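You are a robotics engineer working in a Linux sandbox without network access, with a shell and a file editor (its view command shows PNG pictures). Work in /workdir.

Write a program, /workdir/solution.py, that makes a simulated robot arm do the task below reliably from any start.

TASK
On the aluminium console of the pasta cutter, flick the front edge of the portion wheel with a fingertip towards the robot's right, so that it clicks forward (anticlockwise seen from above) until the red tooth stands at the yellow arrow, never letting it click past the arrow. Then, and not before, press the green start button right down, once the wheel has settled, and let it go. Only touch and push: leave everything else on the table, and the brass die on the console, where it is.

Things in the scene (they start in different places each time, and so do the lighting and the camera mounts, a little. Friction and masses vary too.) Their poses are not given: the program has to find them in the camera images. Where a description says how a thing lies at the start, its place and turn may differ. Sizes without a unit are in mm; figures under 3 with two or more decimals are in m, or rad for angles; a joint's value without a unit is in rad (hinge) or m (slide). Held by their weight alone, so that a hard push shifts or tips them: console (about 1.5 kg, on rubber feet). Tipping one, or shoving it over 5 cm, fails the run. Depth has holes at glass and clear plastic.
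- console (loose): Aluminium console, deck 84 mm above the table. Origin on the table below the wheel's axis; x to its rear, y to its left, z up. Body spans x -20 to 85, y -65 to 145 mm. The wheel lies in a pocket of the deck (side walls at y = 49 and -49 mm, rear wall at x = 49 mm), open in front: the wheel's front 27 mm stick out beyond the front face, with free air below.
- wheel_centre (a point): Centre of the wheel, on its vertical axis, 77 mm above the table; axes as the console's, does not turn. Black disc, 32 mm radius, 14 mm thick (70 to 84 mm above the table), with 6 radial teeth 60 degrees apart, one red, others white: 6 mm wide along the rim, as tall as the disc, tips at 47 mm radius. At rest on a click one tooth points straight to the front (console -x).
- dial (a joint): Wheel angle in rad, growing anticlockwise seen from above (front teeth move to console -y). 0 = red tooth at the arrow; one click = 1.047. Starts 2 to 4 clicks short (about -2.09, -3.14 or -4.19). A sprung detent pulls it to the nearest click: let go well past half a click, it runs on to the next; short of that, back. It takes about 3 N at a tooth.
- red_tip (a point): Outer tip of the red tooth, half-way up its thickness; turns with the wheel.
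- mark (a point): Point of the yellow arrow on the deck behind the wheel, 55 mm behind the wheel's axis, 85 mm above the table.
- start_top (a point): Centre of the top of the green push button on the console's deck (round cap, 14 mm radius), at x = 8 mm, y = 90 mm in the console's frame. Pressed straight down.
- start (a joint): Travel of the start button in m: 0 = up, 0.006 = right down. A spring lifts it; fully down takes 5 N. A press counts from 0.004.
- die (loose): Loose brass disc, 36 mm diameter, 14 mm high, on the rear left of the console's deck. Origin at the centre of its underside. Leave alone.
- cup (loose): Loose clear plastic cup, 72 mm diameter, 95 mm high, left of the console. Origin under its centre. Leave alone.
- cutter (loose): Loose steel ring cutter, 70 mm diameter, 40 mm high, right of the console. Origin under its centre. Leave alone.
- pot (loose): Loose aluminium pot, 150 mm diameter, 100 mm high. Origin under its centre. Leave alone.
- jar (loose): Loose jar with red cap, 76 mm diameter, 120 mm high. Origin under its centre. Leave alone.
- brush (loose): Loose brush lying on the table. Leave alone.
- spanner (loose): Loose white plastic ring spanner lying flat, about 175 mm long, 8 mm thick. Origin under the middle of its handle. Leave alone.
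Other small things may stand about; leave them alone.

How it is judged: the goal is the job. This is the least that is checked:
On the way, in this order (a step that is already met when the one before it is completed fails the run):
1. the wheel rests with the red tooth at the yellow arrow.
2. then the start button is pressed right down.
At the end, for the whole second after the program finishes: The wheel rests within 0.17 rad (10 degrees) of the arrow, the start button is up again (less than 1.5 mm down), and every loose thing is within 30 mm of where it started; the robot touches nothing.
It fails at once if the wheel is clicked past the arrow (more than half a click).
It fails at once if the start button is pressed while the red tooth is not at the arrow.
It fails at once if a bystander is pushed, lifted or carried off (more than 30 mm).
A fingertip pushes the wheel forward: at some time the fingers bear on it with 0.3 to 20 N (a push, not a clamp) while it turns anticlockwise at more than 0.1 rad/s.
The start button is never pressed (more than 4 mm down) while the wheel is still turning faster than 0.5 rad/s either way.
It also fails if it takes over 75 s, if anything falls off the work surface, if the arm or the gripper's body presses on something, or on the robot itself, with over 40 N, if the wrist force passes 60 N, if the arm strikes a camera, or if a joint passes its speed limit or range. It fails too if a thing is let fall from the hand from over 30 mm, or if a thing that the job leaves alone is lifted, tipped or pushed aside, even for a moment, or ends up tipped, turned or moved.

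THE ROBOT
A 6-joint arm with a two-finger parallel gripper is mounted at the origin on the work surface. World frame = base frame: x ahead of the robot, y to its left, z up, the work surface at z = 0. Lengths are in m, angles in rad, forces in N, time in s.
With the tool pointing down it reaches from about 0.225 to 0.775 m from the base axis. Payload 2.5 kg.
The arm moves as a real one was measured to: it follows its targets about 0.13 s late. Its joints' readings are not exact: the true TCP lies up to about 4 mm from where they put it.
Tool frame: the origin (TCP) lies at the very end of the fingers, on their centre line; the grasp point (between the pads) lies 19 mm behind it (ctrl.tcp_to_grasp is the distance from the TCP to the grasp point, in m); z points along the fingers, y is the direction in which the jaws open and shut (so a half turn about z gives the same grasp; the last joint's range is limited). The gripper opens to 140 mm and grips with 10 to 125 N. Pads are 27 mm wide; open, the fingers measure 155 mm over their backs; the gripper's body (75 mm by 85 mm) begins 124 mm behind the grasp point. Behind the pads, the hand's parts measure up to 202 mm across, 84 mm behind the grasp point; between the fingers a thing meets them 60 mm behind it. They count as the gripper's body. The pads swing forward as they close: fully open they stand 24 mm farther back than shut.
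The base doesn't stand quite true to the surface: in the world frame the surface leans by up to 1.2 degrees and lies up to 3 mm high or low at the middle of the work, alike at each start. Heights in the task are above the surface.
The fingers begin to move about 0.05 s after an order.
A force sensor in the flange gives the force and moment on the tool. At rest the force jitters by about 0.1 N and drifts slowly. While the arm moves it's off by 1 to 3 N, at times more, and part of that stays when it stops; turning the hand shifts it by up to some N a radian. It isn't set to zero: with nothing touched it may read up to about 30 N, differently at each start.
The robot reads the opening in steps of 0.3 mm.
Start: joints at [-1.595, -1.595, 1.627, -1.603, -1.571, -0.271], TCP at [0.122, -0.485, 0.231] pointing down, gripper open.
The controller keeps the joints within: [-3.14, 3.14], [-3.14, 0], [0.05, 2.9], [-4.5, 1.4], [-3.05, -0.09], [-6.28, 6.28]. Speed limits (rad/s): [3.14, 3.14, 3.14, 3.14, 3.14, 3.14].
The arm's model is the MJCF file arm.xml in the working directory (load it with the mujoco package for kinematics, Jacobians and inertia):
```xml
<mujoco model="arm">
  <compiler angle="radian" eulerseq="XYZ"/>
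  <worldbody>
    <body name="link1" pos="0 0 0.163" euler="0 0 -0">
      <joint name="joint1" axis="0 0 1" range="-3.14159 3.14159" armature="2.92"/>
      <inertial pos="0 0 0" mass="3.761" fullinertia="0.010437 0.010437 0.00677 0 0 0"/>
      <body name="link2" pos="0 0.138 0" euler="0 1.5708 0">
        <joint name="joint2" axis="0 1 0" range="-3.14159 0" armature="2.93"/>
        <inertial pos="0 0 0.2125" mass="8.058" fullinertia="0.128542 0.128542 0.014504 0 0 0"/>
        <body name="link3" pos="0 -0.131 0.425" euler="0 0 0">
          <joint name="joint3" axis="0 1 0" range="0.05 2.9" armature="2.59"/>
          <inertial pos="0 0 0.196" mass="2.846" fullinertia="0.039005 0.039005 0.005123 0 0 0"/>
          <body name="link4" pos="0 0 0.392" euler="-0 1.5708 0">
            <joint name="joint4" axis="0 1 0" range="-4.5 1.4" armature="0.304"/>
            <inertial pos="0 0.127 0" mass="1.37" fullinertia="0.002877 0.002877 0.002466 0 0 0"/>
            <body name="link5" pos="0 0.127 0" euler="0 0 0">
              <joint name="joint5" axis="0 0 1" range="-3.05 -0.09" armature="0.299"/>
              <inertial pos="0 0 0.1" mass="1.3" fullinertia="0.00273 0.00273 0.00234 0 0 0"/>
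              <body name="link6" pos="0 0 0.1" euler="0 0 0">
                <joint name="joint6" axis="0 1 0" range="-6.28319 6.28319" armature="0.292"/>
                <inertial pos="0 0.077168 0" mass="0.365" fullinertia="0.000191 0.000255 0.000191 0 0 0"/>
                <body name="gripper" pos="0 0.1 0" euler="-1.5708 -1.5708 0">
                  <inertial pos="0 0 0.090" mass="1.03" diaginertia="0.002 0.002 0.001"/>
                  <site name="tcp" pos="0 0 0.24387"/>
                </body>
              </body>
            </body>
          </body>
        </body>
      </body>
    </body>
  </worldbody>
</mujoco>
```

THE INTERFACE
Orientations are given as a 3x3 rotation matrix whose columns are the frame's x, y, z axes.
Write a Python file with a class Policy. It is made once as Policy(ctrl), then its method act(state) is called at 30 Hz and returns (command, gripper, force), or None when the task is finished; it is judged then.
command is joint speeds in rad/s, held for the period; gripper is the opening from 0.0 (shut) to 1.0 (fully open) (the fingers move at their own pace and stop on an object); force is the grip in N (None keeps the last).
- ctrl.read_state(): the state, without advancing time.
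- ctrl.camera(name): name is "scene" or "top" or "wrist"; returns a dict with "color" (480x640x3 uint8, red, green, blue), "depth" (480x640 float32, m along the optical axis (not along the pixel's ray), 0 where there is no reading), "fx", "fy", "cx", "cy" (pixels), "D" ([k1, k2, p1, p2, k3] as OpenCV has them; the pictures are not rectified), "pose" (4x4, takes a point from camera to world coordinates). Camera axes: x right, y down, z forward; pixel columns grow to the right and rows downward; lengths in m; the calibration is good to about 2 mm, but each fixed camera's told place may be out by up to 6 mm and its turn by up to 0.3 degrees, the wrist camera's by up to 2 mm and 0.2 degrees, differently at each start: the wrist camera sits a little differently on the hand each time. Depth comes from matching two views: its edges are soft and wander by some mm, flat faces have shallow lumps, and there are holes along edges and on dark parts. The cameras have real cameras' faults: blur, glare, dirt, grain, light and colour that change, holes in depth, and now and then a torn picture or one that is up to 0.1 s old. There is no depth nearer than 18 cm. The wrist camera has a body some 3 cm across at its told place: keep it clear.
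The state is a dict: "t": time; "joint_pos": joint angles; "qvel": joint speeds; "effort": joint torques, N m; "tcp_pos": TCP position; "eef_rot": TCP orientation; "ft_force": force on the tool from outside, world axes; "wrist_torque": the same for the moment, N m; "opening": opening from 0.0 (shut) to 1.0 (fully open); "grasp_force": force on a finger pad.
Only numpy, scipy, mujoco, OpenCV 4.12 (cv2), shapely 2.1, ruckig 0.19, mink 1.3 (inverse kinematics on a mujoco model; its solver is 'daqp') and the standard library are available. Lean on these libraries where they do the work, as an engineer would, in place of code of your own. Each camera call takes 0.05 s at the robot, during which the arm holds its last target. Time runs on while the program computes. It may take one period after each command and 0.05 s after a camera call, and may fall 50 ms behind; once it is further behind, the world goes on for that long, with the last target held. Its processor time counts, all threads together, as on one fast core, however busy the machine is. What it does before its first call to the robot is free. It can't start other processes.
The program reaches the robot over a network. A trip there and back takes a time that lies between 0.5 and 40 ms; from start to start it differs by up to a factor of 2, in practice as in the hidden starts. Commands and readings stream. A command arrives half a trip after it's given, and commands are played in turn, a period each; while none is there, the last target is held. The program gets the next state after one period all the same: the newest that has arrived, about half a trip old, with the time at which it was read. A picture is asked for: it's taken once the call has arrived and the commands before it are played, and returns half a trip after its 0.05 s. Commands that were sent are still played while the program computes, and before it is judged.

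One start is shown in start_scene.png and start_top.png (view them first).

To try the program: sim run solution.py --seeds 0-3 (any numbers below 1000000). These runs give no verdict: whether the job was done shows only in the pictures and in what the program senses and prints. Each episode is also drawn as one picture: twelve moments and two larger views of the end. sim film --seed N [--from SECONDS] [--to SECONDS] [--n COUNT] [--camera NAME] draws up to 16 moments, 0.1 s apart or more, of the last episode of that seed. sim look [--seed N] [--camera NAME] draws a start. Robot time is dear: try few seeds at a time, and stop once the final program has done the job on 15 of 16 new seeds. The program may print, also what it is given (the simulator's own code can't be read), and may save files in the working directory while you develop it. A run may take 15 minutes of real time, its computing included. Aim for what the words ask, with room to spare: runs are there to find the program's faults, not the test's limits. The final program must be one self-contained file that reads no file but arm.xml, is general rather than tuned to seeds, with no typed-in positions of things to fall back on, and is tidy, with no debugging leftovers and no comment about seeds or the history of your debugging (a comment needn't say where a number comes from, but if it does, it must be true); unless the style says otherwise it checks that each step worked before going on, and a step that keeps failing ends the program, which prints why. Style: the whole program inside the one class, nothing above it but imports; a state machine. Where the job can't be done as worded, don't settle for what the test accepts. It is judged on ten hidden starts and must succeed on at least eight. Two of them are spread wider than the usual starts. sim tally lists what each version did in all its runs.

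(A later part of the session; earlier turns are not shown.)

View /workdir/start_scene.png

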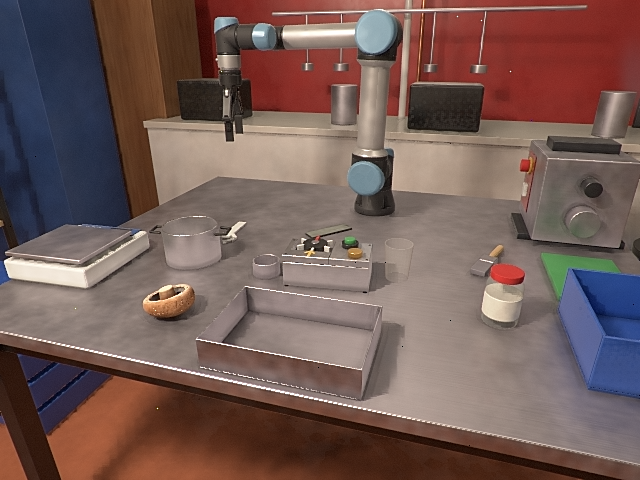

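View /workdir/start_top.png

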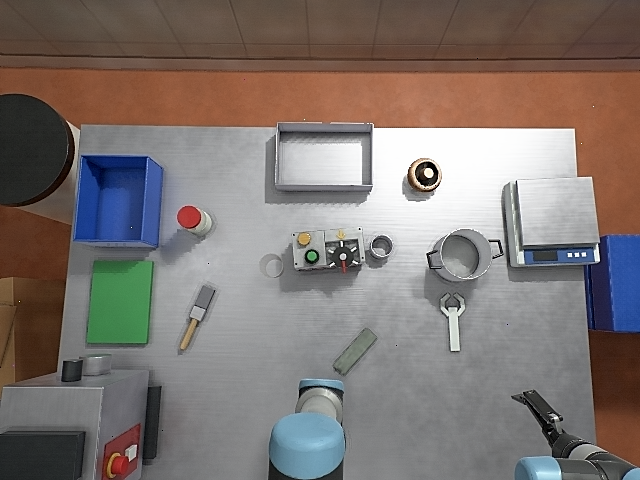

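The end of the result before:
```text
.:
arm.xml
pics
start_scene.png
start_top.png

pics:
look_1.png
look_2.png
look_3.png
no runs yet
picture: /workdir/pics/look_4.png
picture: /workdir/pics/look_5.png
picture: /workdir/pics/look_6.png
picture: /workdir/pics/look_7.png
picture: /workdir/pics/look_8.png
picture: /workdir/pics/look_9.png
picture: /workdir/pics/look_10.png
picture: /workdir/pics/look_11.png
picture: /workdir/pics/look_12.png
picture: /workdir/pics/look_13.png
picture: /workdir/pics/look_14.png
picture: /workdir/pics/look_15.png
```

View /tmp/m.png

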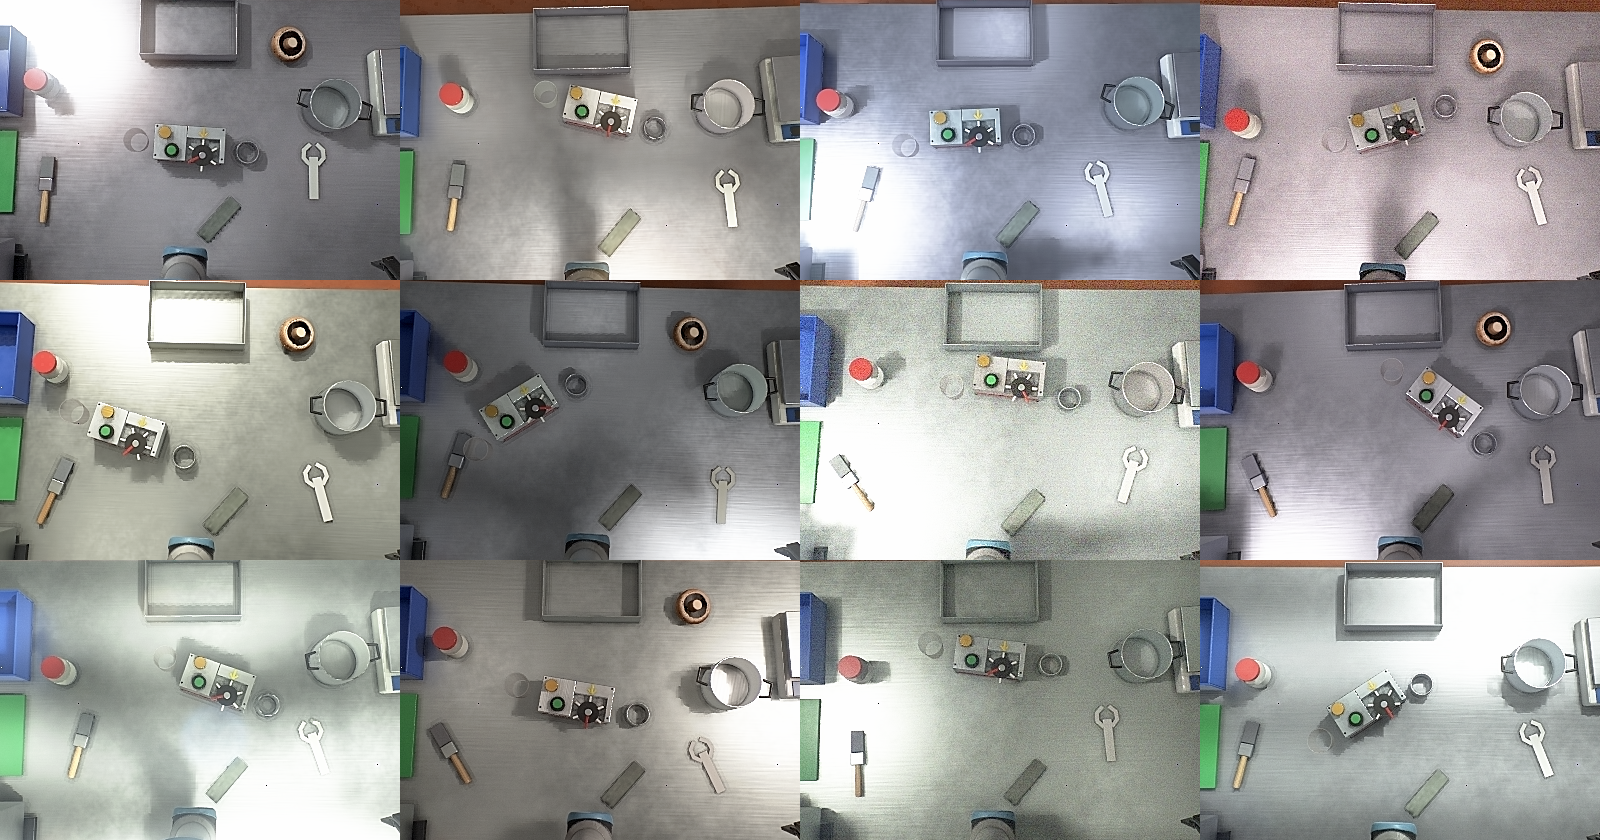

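```bash
cd /workdir; mkdir -p dev data; cat > dev/grab.py <<E
import pickle,time,numpy as np
class Policy:
    def __init__(s,c): s.c=c
    def act(s,st):
        d={n:s.c.camera(n) for n in('top','scene','wrist')}; d['st']=st
        pickle.dump(d,open('data/g_%d.pkl'%(time.time()*1000),'wb'))
        np.set_printoptions(precision=4,suppress=True)
        for n in('top','scene','wrist'): print(n,{k:v for k,v in d[n].items() if k not in('color','depth')})
        print(st, s.c.tcp_to_grasp)
E
sim run dev/grab.py --seeds 1; ls data
```

```text
seed 1: ran (1.47 s)
  peaks (forces smoothed over 0.04 s; joint_speed as a share of its limit): {'wrist_N': 0.03, 'joint_speed': 0.0}
  printed:
    top {'fx': 405.6, 'fy': 405.6, 'cx': 321.8, 'cy': 253.4, 'D': array([0.028, 0.   , 0.   , 0.   , 0.   ]), 'pose': array([[ 0.014 , -0.9887,  0.1492,  0.3624],
           [-0.9997, -0.0168, -0.0173, -0.0028],
           [ 0.0196, -0.1489, -0.9887,  1.2411],
           [ 0.    ,  0.    ,  0.    ,  1.    ]])}
    scene {'fx': 431.4, 'fy': 430.9333333333333, 'cx': 329.1466666666667, 'cy': 240.1, 'D': array([-0.0546,  0.0641,  0.0003, -0.    , -0.0207]), 'pose': array([[-0.2514,  0.4364, -0.8639,  1.4888],
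           [ 0.9678,  0.0998, -0.2312,  0.2294],
           [-0.0147, -0.8942, -0.4474,  0.5574],
           [ 0.    ,  0.    ,  0.    ,  1.    ]])}
    wrist {'fx': 333.73333333333335, 'fy': 338.46666666666664, 'cx': 319.5, 'cy': 239.5, 'D': array([-0.0428, -0.001 ,  0.    ,  0.    ,  0.    ]), 'pose': array([[-0.97  , -0.2361, -0.0575,  0.1425],
           [-0.243 ,  0.9436,  0.225 , -0.5598],
           [ 0.0012,  0.2322, -0.9727,  0.4555],
           [ 0.    ,  0.    ,  0.    ,  1.    ]])}
    {'t': 0.0, 'joint_pos': array([-1.5953, -1.5945,  1.6272, -1.6035, -1.5708, -0.2713]), 'qvel': array([-0.0004,  0.0002, -0.001 ,  0.0001,  0.0013,  0.001 ]), 'effort': array([ -0.2527, -22.1683, -23.716 ,  -2.6727,  -0.0023,   0.0205]), 'tcp_pos': array([ 0.1222, -0.4849,  0.2312]), 'eef_rot': array([[ 0.2443, -0.9697, -0.    ],
           [-0.9697, -0.2443, -0.    ],
           [ 0.    ,  0.    , -1.    ]]), 'ft_force': array([  2.6233, -16.4976,  -7.5127]), 'wrist_torque': array([ 0.0475, -0.0141,  0.057 ]), 'grasp_force': 0.0, 'opening': 0.9994285714285712} 0.0188
1 run
g_1799220886949.pkl
```

```bash
cd /workdir; cat > dev/v.py <<E
import pickle,glob,cv2,numpy as np
d=pickle.load(open(glob.glob('data/g_*')[0],'rb'))
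def cloud(c):
    K=np.array([[c['fx'],0,c['cx']],[0,c['fy'],c['cy']],[0,0,1]])
    uv=np.mgrid[:480,:640][::-1].reshape(2,-1).T.astype(np.float32)
    r=cv2.undistortPoints(uv[:,None],K,np.array(c['D']))[:,0]
    P=np.c_[r,np.ones(len(r))]*c['depth'].reshape(-1,1)
    return (P@c['pose'][:3,:3].T+c['pose'][:3,3]).reshape(480,640,3)
if __name__=='__main__':
  o=[]
  for n in('top','wrist'):
    c=d[n];z=cloud(c)[...,2]
    v=cv2.applyColorMap(np.clip((z+.02)/.14*255,0,255).astype(np.uint8),cv2.COLORMAP_TURBO);v[c['depth']==0]=0
    a=c['color'][...,::-1]
    if n=='top': a,v=[cv2.resize(x[220:340,170:330],None,fx=4,fy=4,interpolation=cv2.INTER_NEAREST) for x in(a,v)]
    o.append(np.hstack([a,v]))
  cv2.imwrite('/tmp/m.png',np.vstack(o))
E
python dev/v.py
```

View /tmp/m.png

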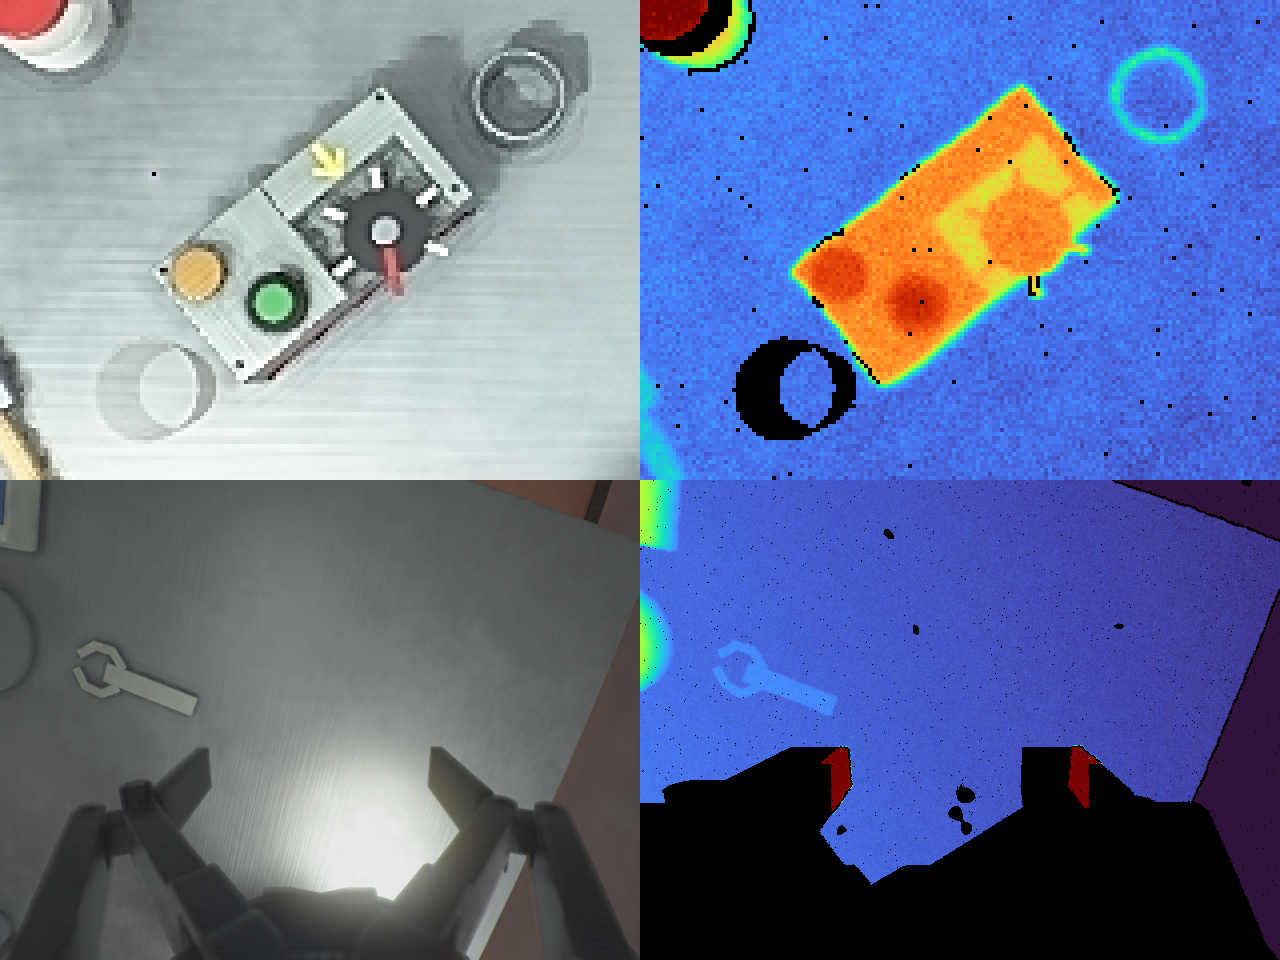

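```bash
cd /workdir; cat > dev/probe.py <<'E'
import cv2, mink, mujoco, numpy as np, ruckig, pickle, time
class Policy:
    DT=1/30
    def __init__(self, ctrl):
        self.ctrl=ctrl
        self.model=mujoco.MjModel.from_xml_path('arm.xml')
        self.config=mink.Configuration(self.model)
        self.task=mink.FrameTask('tcp','site',position_cost=1.,orientation_cost=.5)
        self.g=self.main(); self.log=[]
    def act(self,st):
        self.st=st; self.log.append(st)
        v=next(self.g,None)
        return None if v is None else (v,0.,20.)
    def ik(self,p):
        c,s=np.cos(p[3]),np.sin(p[3])
        R=np.array([[c,s,0],[s,-c,0],[0,0,-1.]])
        self.task.set_target(mink.SE3.from_rotation_and_translation(mink.SO3.from_matrix(R),np.array(p[:3])))
        q=self.config.q
        for _ in range(2):
            self.config.integrate_inplace(mink.solve_ik(self.config,[self.task],self.DT,'daqp',damping=1e-8),self.DT)
        self.pose=np.array(p)
        return (self.config.q-q)/self.DT
    def move(self,goal,v,a):
        i=ruckig.InputParameter(4);i.current_position=list(self.pose);i.target_position=list(goal)
        i.max_velocity=[v]*3+[1.2];i.max_acceleration=[a]*3+[2.];i.max_jerk=[a*8]*3+[15.];i.synchronization=ruckig.Synchronization.Phase
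        tr=ruckig.Trajectory(4);ruckig.Ruckig(4).calculate(i,tr)
        for t in np.arange(self.DT,tr.duration+self.DT,self.DT): yield self.ik(tr.at_time(min(t,tr.duration))[0])
    def wait(self,T):
        for _ in range(round(T/self.DT)): yield np.zeros(6)
    def main(self):
        st=self.st;self.config.update(st['joint_pos']);R=st['eef_rot']
        self.pose=np.r_[st['tcp_pos'],np.arctan2(R[1,0],R[0,0])]
        c=self.ctrl.camera('top');out={'top':c,'w':[]}
        K=np.array([[c['fx'],0,c['cx']],[0,c['fy'],c['cy']],[0,0,1]])
        uv=np.mgrid[:480,:640][::-1].reshape(2,-1).T.astype(np.float32)
        r=cv2.undistortPoints(uv[:,None],K,np.array(c['D']))[:,0]
        P=((np.c_[r,np.ones(len(r))]*c['depth'].reshape(-1,1))@c['pose'][:3,:3].T+c['pose'][:3,3]).reshape(480,640,3)
        m=((P[...,2]>.055)&(P[...,2]<.12)).astype(np.uint8)
        n,lab=cv2.connectedComponents(cv2.morphologyEx(m,cv2.MORPH_OPEN,np.ones((3,3))))
        best=None
        for k in range(1,n):
            (cx,cy),(w,h),a=cv2.minAreaRect(P[lab==k][:,:2].astype(np.float32))
            if w>h: w,h,a=h,w,a+90
            e=abs(w-.115)+abs(h-.21)+abs((lab==k).sum()-2700)*1e-5
            if best is None or e<best[0]: best=(e,cx,cy,np.radians((a+90)%180-90))
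        print(best);_,cx,cy,yaw=best
        if best[0]>.05: return
        Rz=np.array([[np.cos(yaw),-np.sin(yaw)],[np.sin(yaw),np.cos(yaw)]]);o=np.array([cx,cy])-Rz@[.03,.04]
        out['o']=(o,yaw)
        for k,(x,y,z) in enumerate([(-.06,.02,.2),(-.06,.02,.125),(-.052,.018,.105)]):
            yield from self.move(np.r_[o+Rz@[x,y],z,yaw],.4 if k==0 else .1,.8)
            yield from self.wait(.5)
            print(self.st['t'],self.st['tcp_pos']-self.pose[:3],self.st['opening'],self.st['ft_force'])
            for j in range(2): out['w'].append((self.ctrl.camera('wrist'),self.st)); yield np.zeros(6)
        out['log']=self.log
        pickle.dump(out,open('data/p_%d.pkl'%(time.time()*1000),'wb'))
E
sim run dev/probe.py --seeds 1-3
cat > dev/v2.py <<E
import pickle,glob,cv2,numpy as np
from v import cloud
o=[]
for f in sorted(glob.glob('data/p_*')):
    d=pickle.load(open(f,'rb'));r=[]
    for k in(0,4):
        c=d['w'][k][0];r.append(c['color'][...,::-1])
    z=cloud(c)[...,2]
    v=cv2.applyColorMap(np.clip((z-.06)/.06*255,0,255).astype(np.uint8),cv2.COLORMAP_TURBO);v[c['depth']==0]=0
    o.append(np.hstack(r+[v]))
cv2.imwrite('/tmp/m.png',np.vstack(o))
E
python dev/v2.py
```

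View /tmp/m.png

```text
seed 1: ran (7.34 s)
  peaks (forces smoothed over 0.04 s; joint_speed as a share of its limit): {'wrist_N': 0.92, 'joint_speed': 0.41}
  printed:
    (np.float64(0.009707982401847842), 0.4611704349517822, 0.18683688342571259, np.float64(0.7066860405351754))
    2.9917 [-3.91344455e-06  2.03365621e-06  1.76043348e-06] 0.0 [ 1.58349425 -7.63279785 -7.70511964]
    4.675 [-1.34174943e-06 -2.23132069e-06  3.55305839e-06] 0.0 [ 1.53080576 -7.64646644 -7.59031896]
    5.8417 [-2.95934018e-06  2.52256681e-06  3.16957923e-06] 0.0 [ 2.02196502 -7.87551026 -7.07334302]
seed 2: ran (6.78 s)
  peaks (forces smoothed over 0.04 s; joint_speed as a share of its limit): {'wrist_N': 1.21, 'joint_speed': 0.41}
  printed:
    (np.float64(0.011617178881168368), 0.5868561863899231, -0.007047273218631744, np.float64(0.04780560577968538))
    2.4583 [ 1.32449948e-06 -3.58185443e-06  5.00828574e-06] 0.0 [ -1.23808042  -4.56556471 -24.95195033]
    4.1417 [-4.30623145e-06 -1.62316787e-06  3.38723468e-06] 0.0 [ -1.38111222  -4.26210542 -24.47174711]
    5.2917 [-7.73583859e-07 -3.37945097e-06  6.29114955e-06] 0.0 [ -1.10428684  -4.07284962 -24.62531981]
seed 3: ran (6.77 s)
  peaks (forces smoothed over 0.04 s; joint_speed as a share of its limit): {'wrist_N': 1.44, 'joint_speed': 0.4}
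  printed:
    (np.float64(0.007563334712982181), 0.48354846239089966, -0.011884301900863647, np.float64(-0.06503559224222553))
    2.3583 [ 2.57453896e-06 -2.72095156e-06  9.89645782e-06] 0.0 [ 6.43398716 -0.4881856   0.16804635]
    4.0917 [-1.28640816e-06  3.48142658e-06  5.90518594e-06] 0.0 [6.09445308 0.30943925 0.56374702]
    5.2583 [1.95932342e-06 5.56198450e-06 7.98437304e-06] 0.0 [6.11802472 0.1454331  0.66261761]
seed 1 drawn, picture: /workdir/pics/film_4_1.png
seed 2 drawn, picture: /workdir/pics/film_4_2.png
seed 3 drawn, picture: /workdir/pics/film_4_3.png
3 run
```

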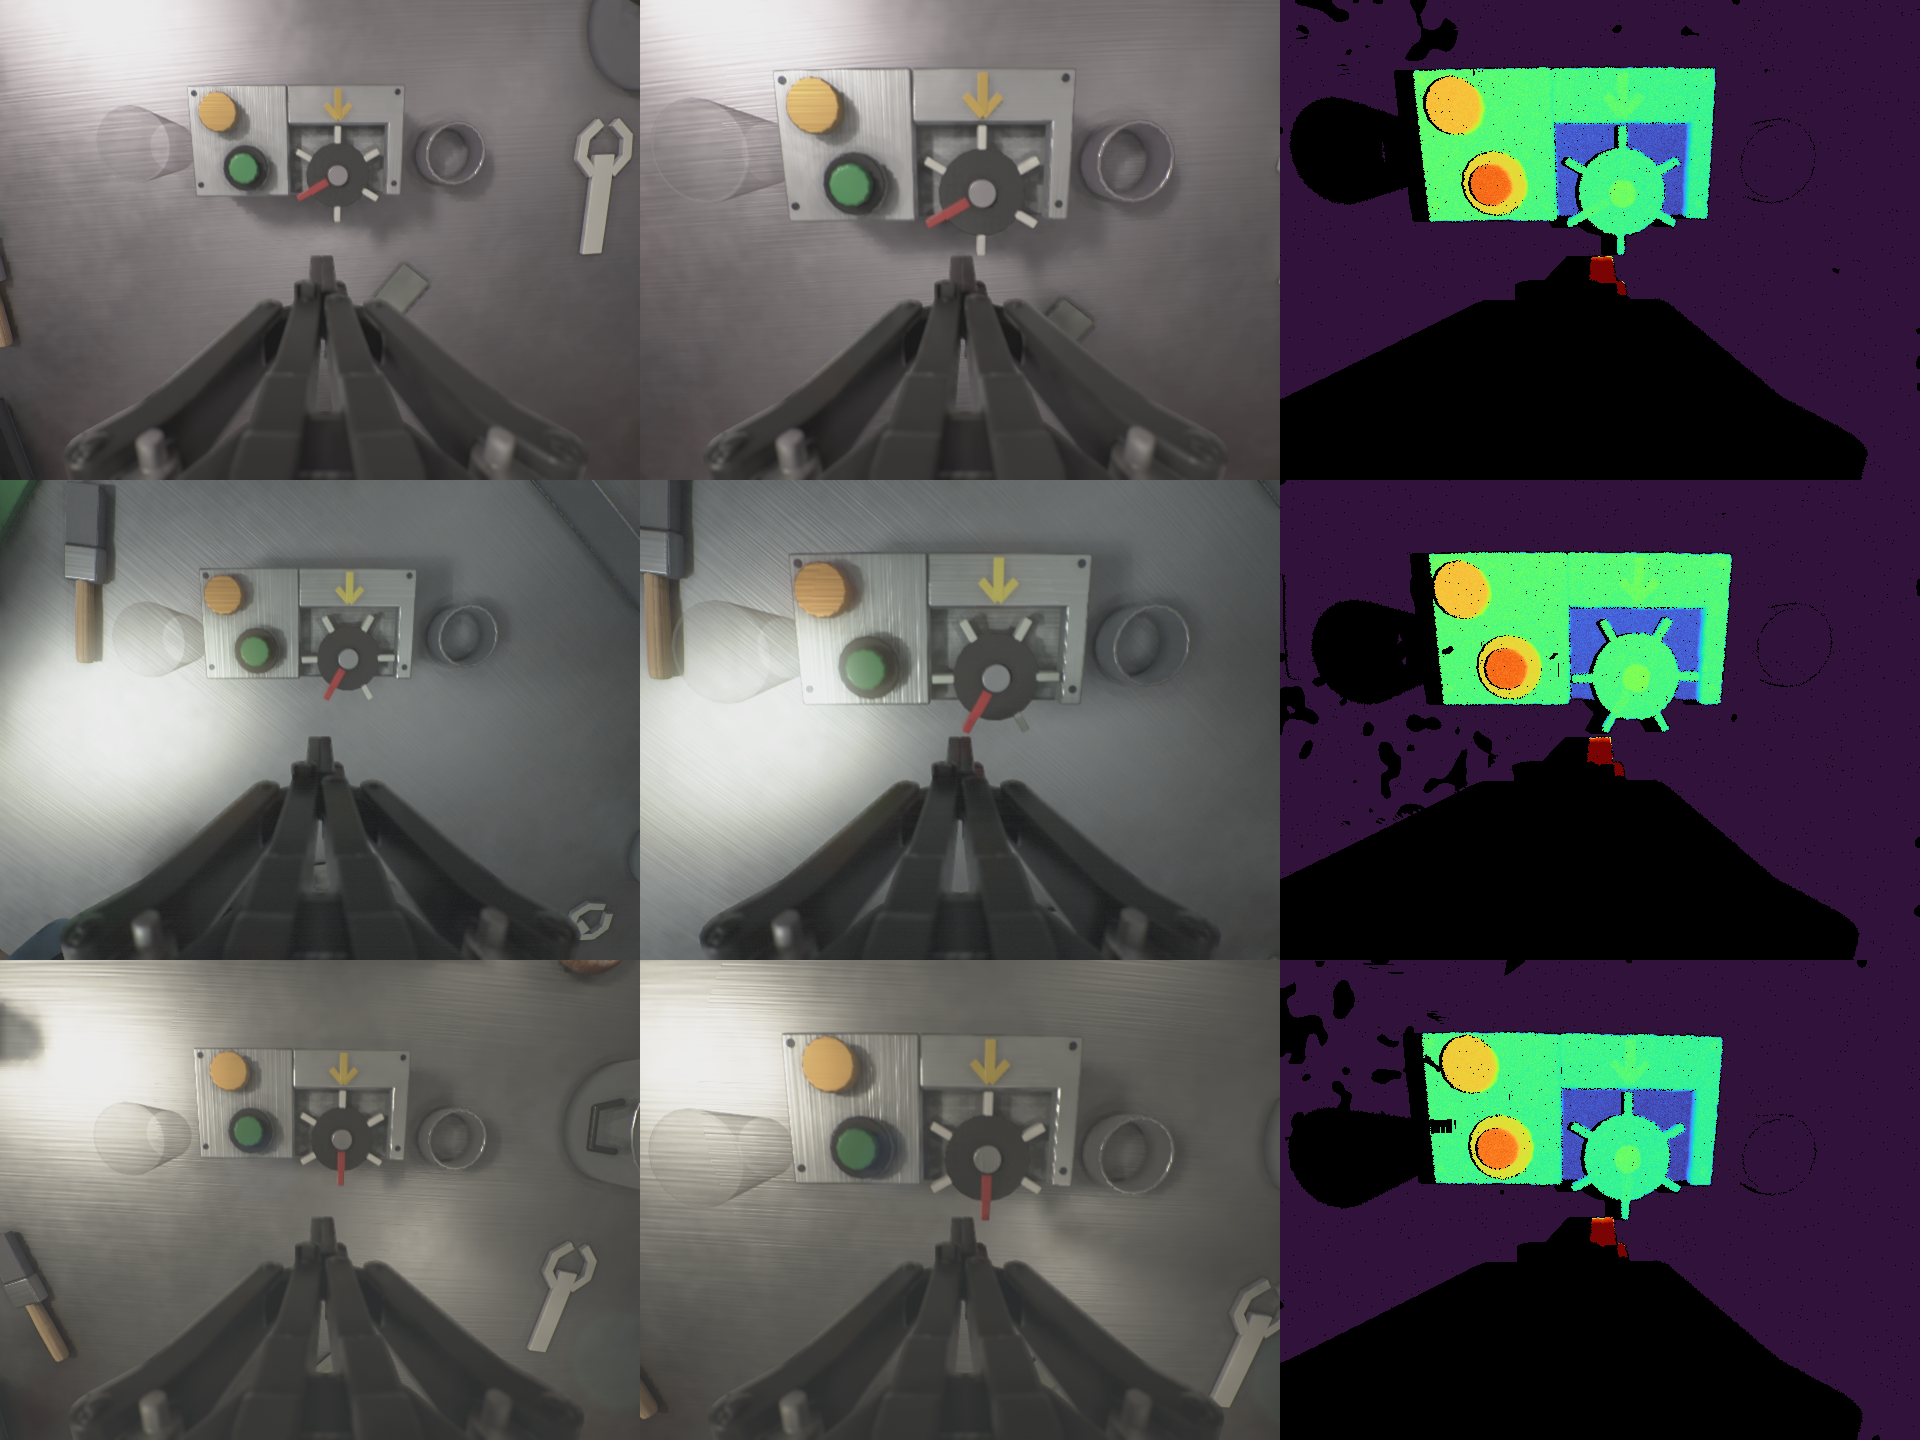

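```bash
cd /workdir; for s in $(seq 15 30); do sim look --seed $s --camera top; done >> /tmp/l.txt
python - <<E
import cv2,numpy as np
f=['pics/look_2.png','pics/look_3.png']+[l.split()[-1] for l in open('/tmp/l.txt')]
o=[]
for i,x in enumerate(f):
    a=cv2.imread(x);b=cv2.GaussianBlur(a,(0,0),2.5).astype(float)
    g=(b[...,1]-np.maximum(b[...,0],b[...,2]))[170:330,190:450]
    v,u=np.unravel_index(g.argmax(),g.shape);v+=170;u+=190
    t=cv2.resize(a[v-50:v+40,u-25:u+65],None,fx=3.5,fy=3.5,interpolation=cv2.INTER_CUBIC)
    cv2.putText(t,str(i+1),(5,25),0,.9,(0,0,255),2);o.append(t)
cv2.imwrite('/tmp/m.png',np.vstack([np.hstack(o[i:i+6]) for i in range(0,30,6)]))
E
```

View /tmp/m.png

View /workdir/pics/film_4_1.png

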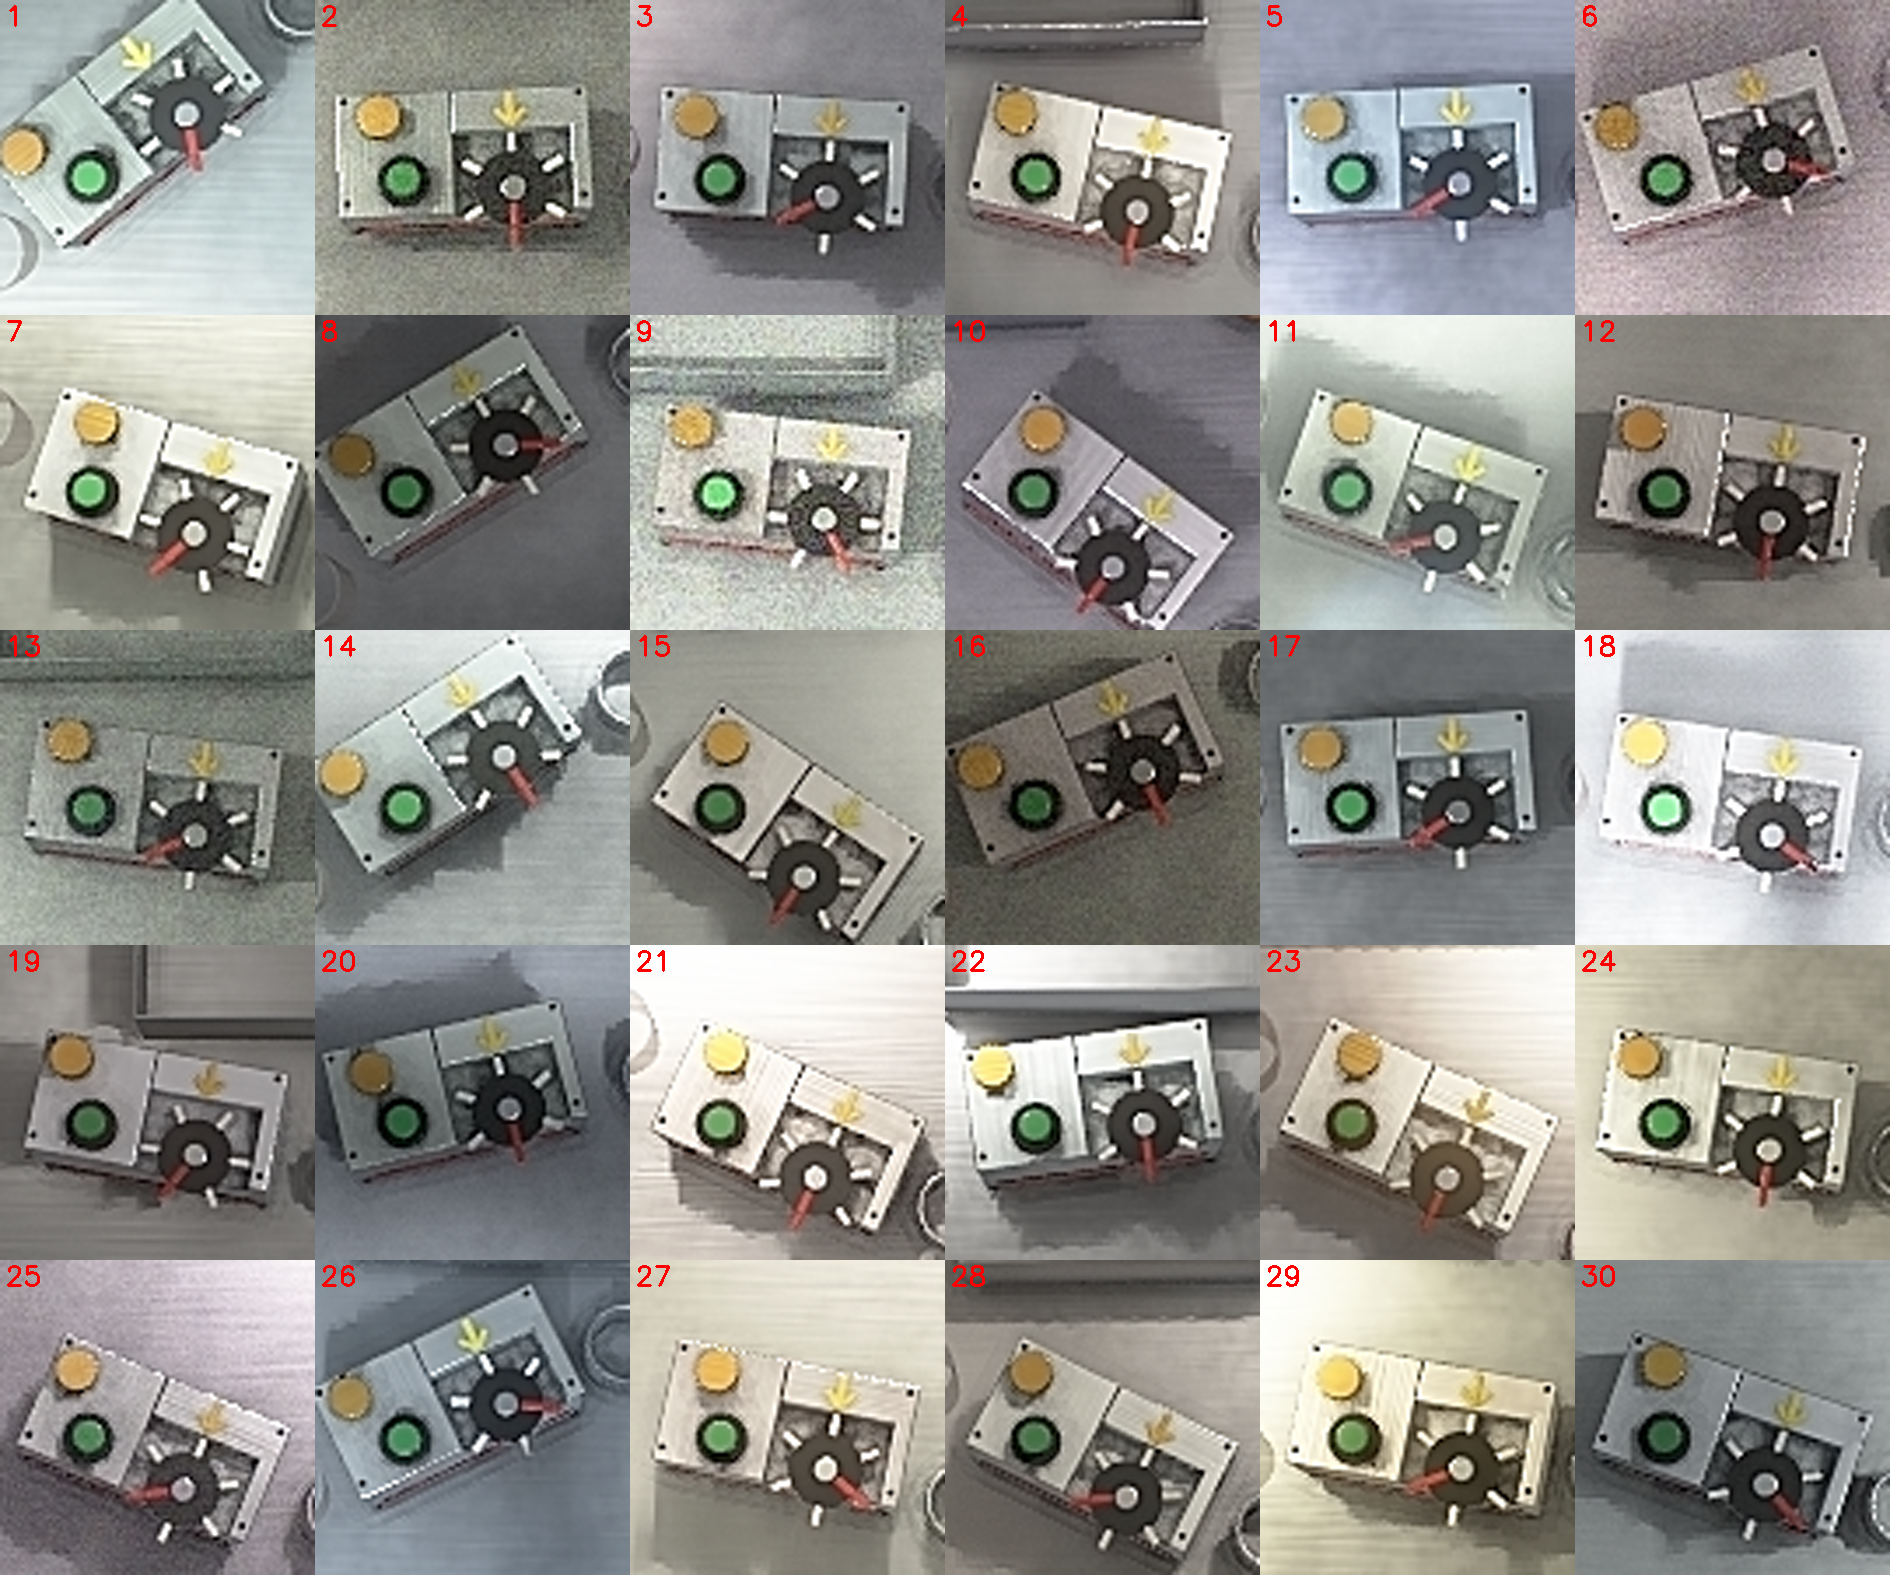

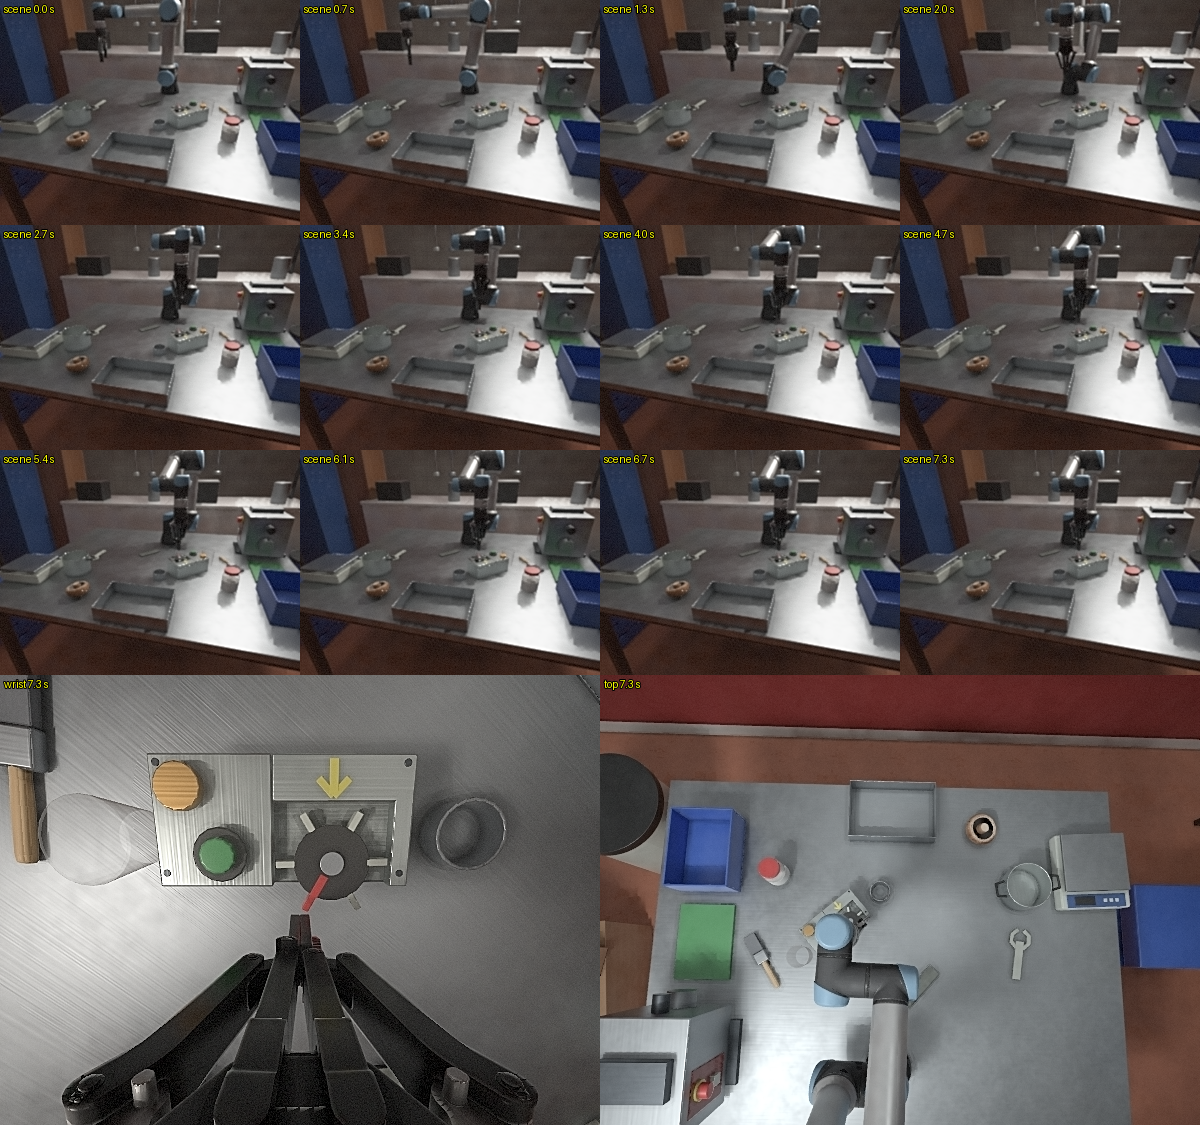

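```bash
cd /workdir; cat > dev/v3.py <<'E'
import pickle,glob,cv2,numpy as np
from v import cloud
np.set_printoptions(precision=2,suppress=True,linewidth=150)
o=[]
for f in sorted(glob.glob('data/p_*')):
    d=pickle.load(open(f,'rb'));print(f,d['o'])
    for k in range(6):
        c,st=d['w'][k];P=cloud(c);R=st['eef_rot'];T=(P-st['tcp_pos'])@R
        ok=c['depth']>0
        m=ok&(abs(T[...,1])<.015)&(T[...,2]>-.02)&(T[...,2]<.006)&(abs(T[...,0])<.025)
        t=T[m]*1e3
        print(' cam',(c['pose'][:3,3]-st['tcp_pos'])@R*1e3,'n',len(t),'x',np.percentile(t[:,0],[5,50,95]),'y',np.percentile(t[:,1],[2,50,98]),'z',np.percentile(t[:,2],[95,99]))
        m=ok&(abs(P[...,2]-.085)<.007)&(np.hypot(*(P[...,:2]-d['o'][0]).transpose(2,0,1))<.15)
        Q=P[m];A=np.c_[Q[:,:2]-d['o'][0],np.ones(len(Q))];w=np.ones(len(Q),bool)
        for i in range(4):
            p=np.linalg.lstsq(A[w],Q[w,2],rcond=None)[0];e=Q[:,2]-A@p;w=abs(e)<.0015
        b=c['color'].astype(float);g=(b[...,1]-np.maximum(b[...,0],b[...,2])>18)&ok&(P[...,2]>.09)&(P[...,2]<.115)
        G=np.median(P[g],0);H=P[...,2]-((P[...,:2]-d['o'][0])@p[:2]+p[2])
        print('   plane',p*1e3,e[w].std()*1e3,'green',G*1e3,np.median(H[g])*1e3)
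    o.append(np.hstack([cv2.resize(c['color'][50:310,120:460,::-1],None,fx=2,fy=2,interpolation=cv2.INTER_CUBIC),cv2.resize(cv2.applyColorMap((np.clip((H+.02)/.045*255,0,255)*ok).astype(np.uint8),cv2.COLORMAP_TURBO)[50:310,120:460],None,fx=2,fy=2,interpolation=0)]))
cv2.imwrite('/tmp/m.png',np.vstack(o))
E
python dev/v3.py
```

View /tmp/m.png

```text
data/p_1799220981637.pkl (array([ 0.45, -0.05]), np.float64(-0.06503559224222553))
 cam [  77.62   -1.39 -224.29] n 147 x [11.88 13.53 14.01] y [-6.76 -0.23  7.27] z [-0.65  5.27]
   plane [ 4.99 11.84 83.61] 0.7102100712976727 green [466.9   42.15 106.38] 21.576046384374408
 cam [  77.62   -1.39 -224.29] n 147 x [ 0.5  13.67 14.05] y [-6.7   0.39 11.13] z [-2.71 -0.37]
   plane [ 5.72 11.34 83.63] 0.7021511954176141 green [466.94  42.23 106.25] 21.496465132890304
 cam [  77.62   -1.39 -224.29] n 148 x [ 9.74 13.43 14.  ] y [-6.91  0.4   8.24] z [0.47 3.43]
   plane [ 5.54 11.3  83.65] 0.6695253787419202 green [466.64  41.49 106.42] 21.640378741815216
 cam [  77.62   -1.39 -224.3 ] n 140 x [10.14 13.55 14.02] y [-6.74  0.46  8.24] z [-1.98  3.62]
   plane [ 5.4  11.34 83.66] 0.6685202073855059 green [466.66  41.5  106.47] 21.701700232291316
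 cam [  77.62   -1.39 -224.29] n 141 x [11.95 13.54 14.04] y [-6.93  0.39  7.97] z [-3.66 -0.88]
   plane [ 5.51 11.17 83.68] 0.6606566907544771 green [466.75  41.3  106.48] 21.689420910908975
 cam [  77.62   -1.4  -224.29] n 134 x [12.52 13.57 14.03] y [-6.76  0.38  7.46] z [-4.89 -2.9 ]
   plane [ 5.05 11.42 83.69] 0.6603818762974862 green [467.65  42.23 106.4 ] 21.583349697842564
data/p_1799220982237.pkl (array([0.46, 0.14]), np.float64(0.7066860405351754))
 cam [  77.62   -1.39 -224.3 ] n 163 x [ 9.35 12.78 13.16] y [-8.15 -0.88 11.75] z [0.36 4.97]
   plane [ 3.53  7.85 84.5 ] 0.6977810449704173 green [416.32 203.9  106.53] 21.659602645714816
 cam [  77.62   -1.39 -224.29] n 161 x [10.42 12.73 13.25] y [-8.28 -1.56  6.34] z [-0.68  4.46]
   plane [ 4.63  8.74 84.42] 0.7024021874993379 green [416.29 203.92 106.38] 21.620218555117656
 cam [  77.62   -1.4  -224.3 ] n 153 x [10.95 12.55 13.15] y [-8.21 -1.57  6.22] z [-0.63  2.45]
   plane [ 4.18  8.01 84.47] 0.6677858776586206 green [416.08 203.67 106.47] 21.667312755722424
 cam [  77.62   -1.39 -224.29] n 153 x [10.41 12.69 13.07] y [-8.07 -0.92  8.48] z [-3.08  3.78]
   plane [ 4.22  8.2  84.48] 0.669415897950505 green [416.11 203.71 106.51] 21.687012276420365
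 cam [  77.62   -1.39 -224.3 ] n 156 x [ 9.6  12.68 13.11] y [-7.99 -0.89  6.93] z [2.56 4.65]
   plane [ 4.71  8.54 84.45] 0.6613225045669038 green [416.06 203.69 106.52] 21.723665297431456
 cam [  77.62   -1.39 -224.3 ] n 153 x [11.86 12.81 13.31] y [-8.11 -1.56  6.24] z [-2.41  2.23]
   plane [ 4.44  8.31 84.44] 0.6631601270564137 green [416.08 203.68 106.53] 21.73520081088795
data/p_1799220982983.pkl (array([ 0.56, -0.05]), np.float64(0.04780560577968538))
 cam [  77.62   -1.39 -224.29] n 159 x [10.89 11.99 12.44] y [-6.33  0.49  7.66] z [-0.88  3.64]
   plane [ 5.69  7.86 82.89] 0.7040366028060551 green [561.97  40.27 105.34] 21.732121041547835
 cam [  77.62   -1.39 -224.29] n 168 x [10.5  11.85 12.27] y [-6.72  0.76  8.07] z [-0.33  4.84]
   plane [ 6.12  8.2  82.86] 0.693030417144054 green [561.94  40.36 105.4 ] 21.787618508907812
 cam [  77.62   -1.39 -224.3 ] n 165 x [10.05 11.84 12.21] y [-6.18  1.07  8.04] z [0.16 4.95]
   plane [ 6.47  7.86 82.98] 0.6684518924493756 green [561.62  40.49 105.47] 21.800046699022136
 cam [  77.62   -1.4  -224.29] n 166 x [10.72 11.93 12.36] y [-6.28  1.04  7.72] z [-1.5   2.92]
   plane [ 5.94  8.25 82.97] 0.6711663174071603 green [561.62  40.4  105.45] 21.750793772791557
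 cam [  77.62   -1.39 -224.29] n 184 x [ 8.79 11.88 12.46] y [-6.48  1.16  9.64] z [-2.11  3.45]
   plane [ 6.18  7.87 83.  ] 0.6590766660699812 green [561.57  40.6  105.59] 21.866670772149252
 cam [  77.62   -1.39 -224.29] n 181 x [10.67 11.91 12.5 ] y [-6.31  1.08  8.17] z [-1.56  2.26]
   plane [ 6.04  8.09 82.99] 0.6631347719243094 green [561.49  40.56 105.53] 21.80457997799243
```

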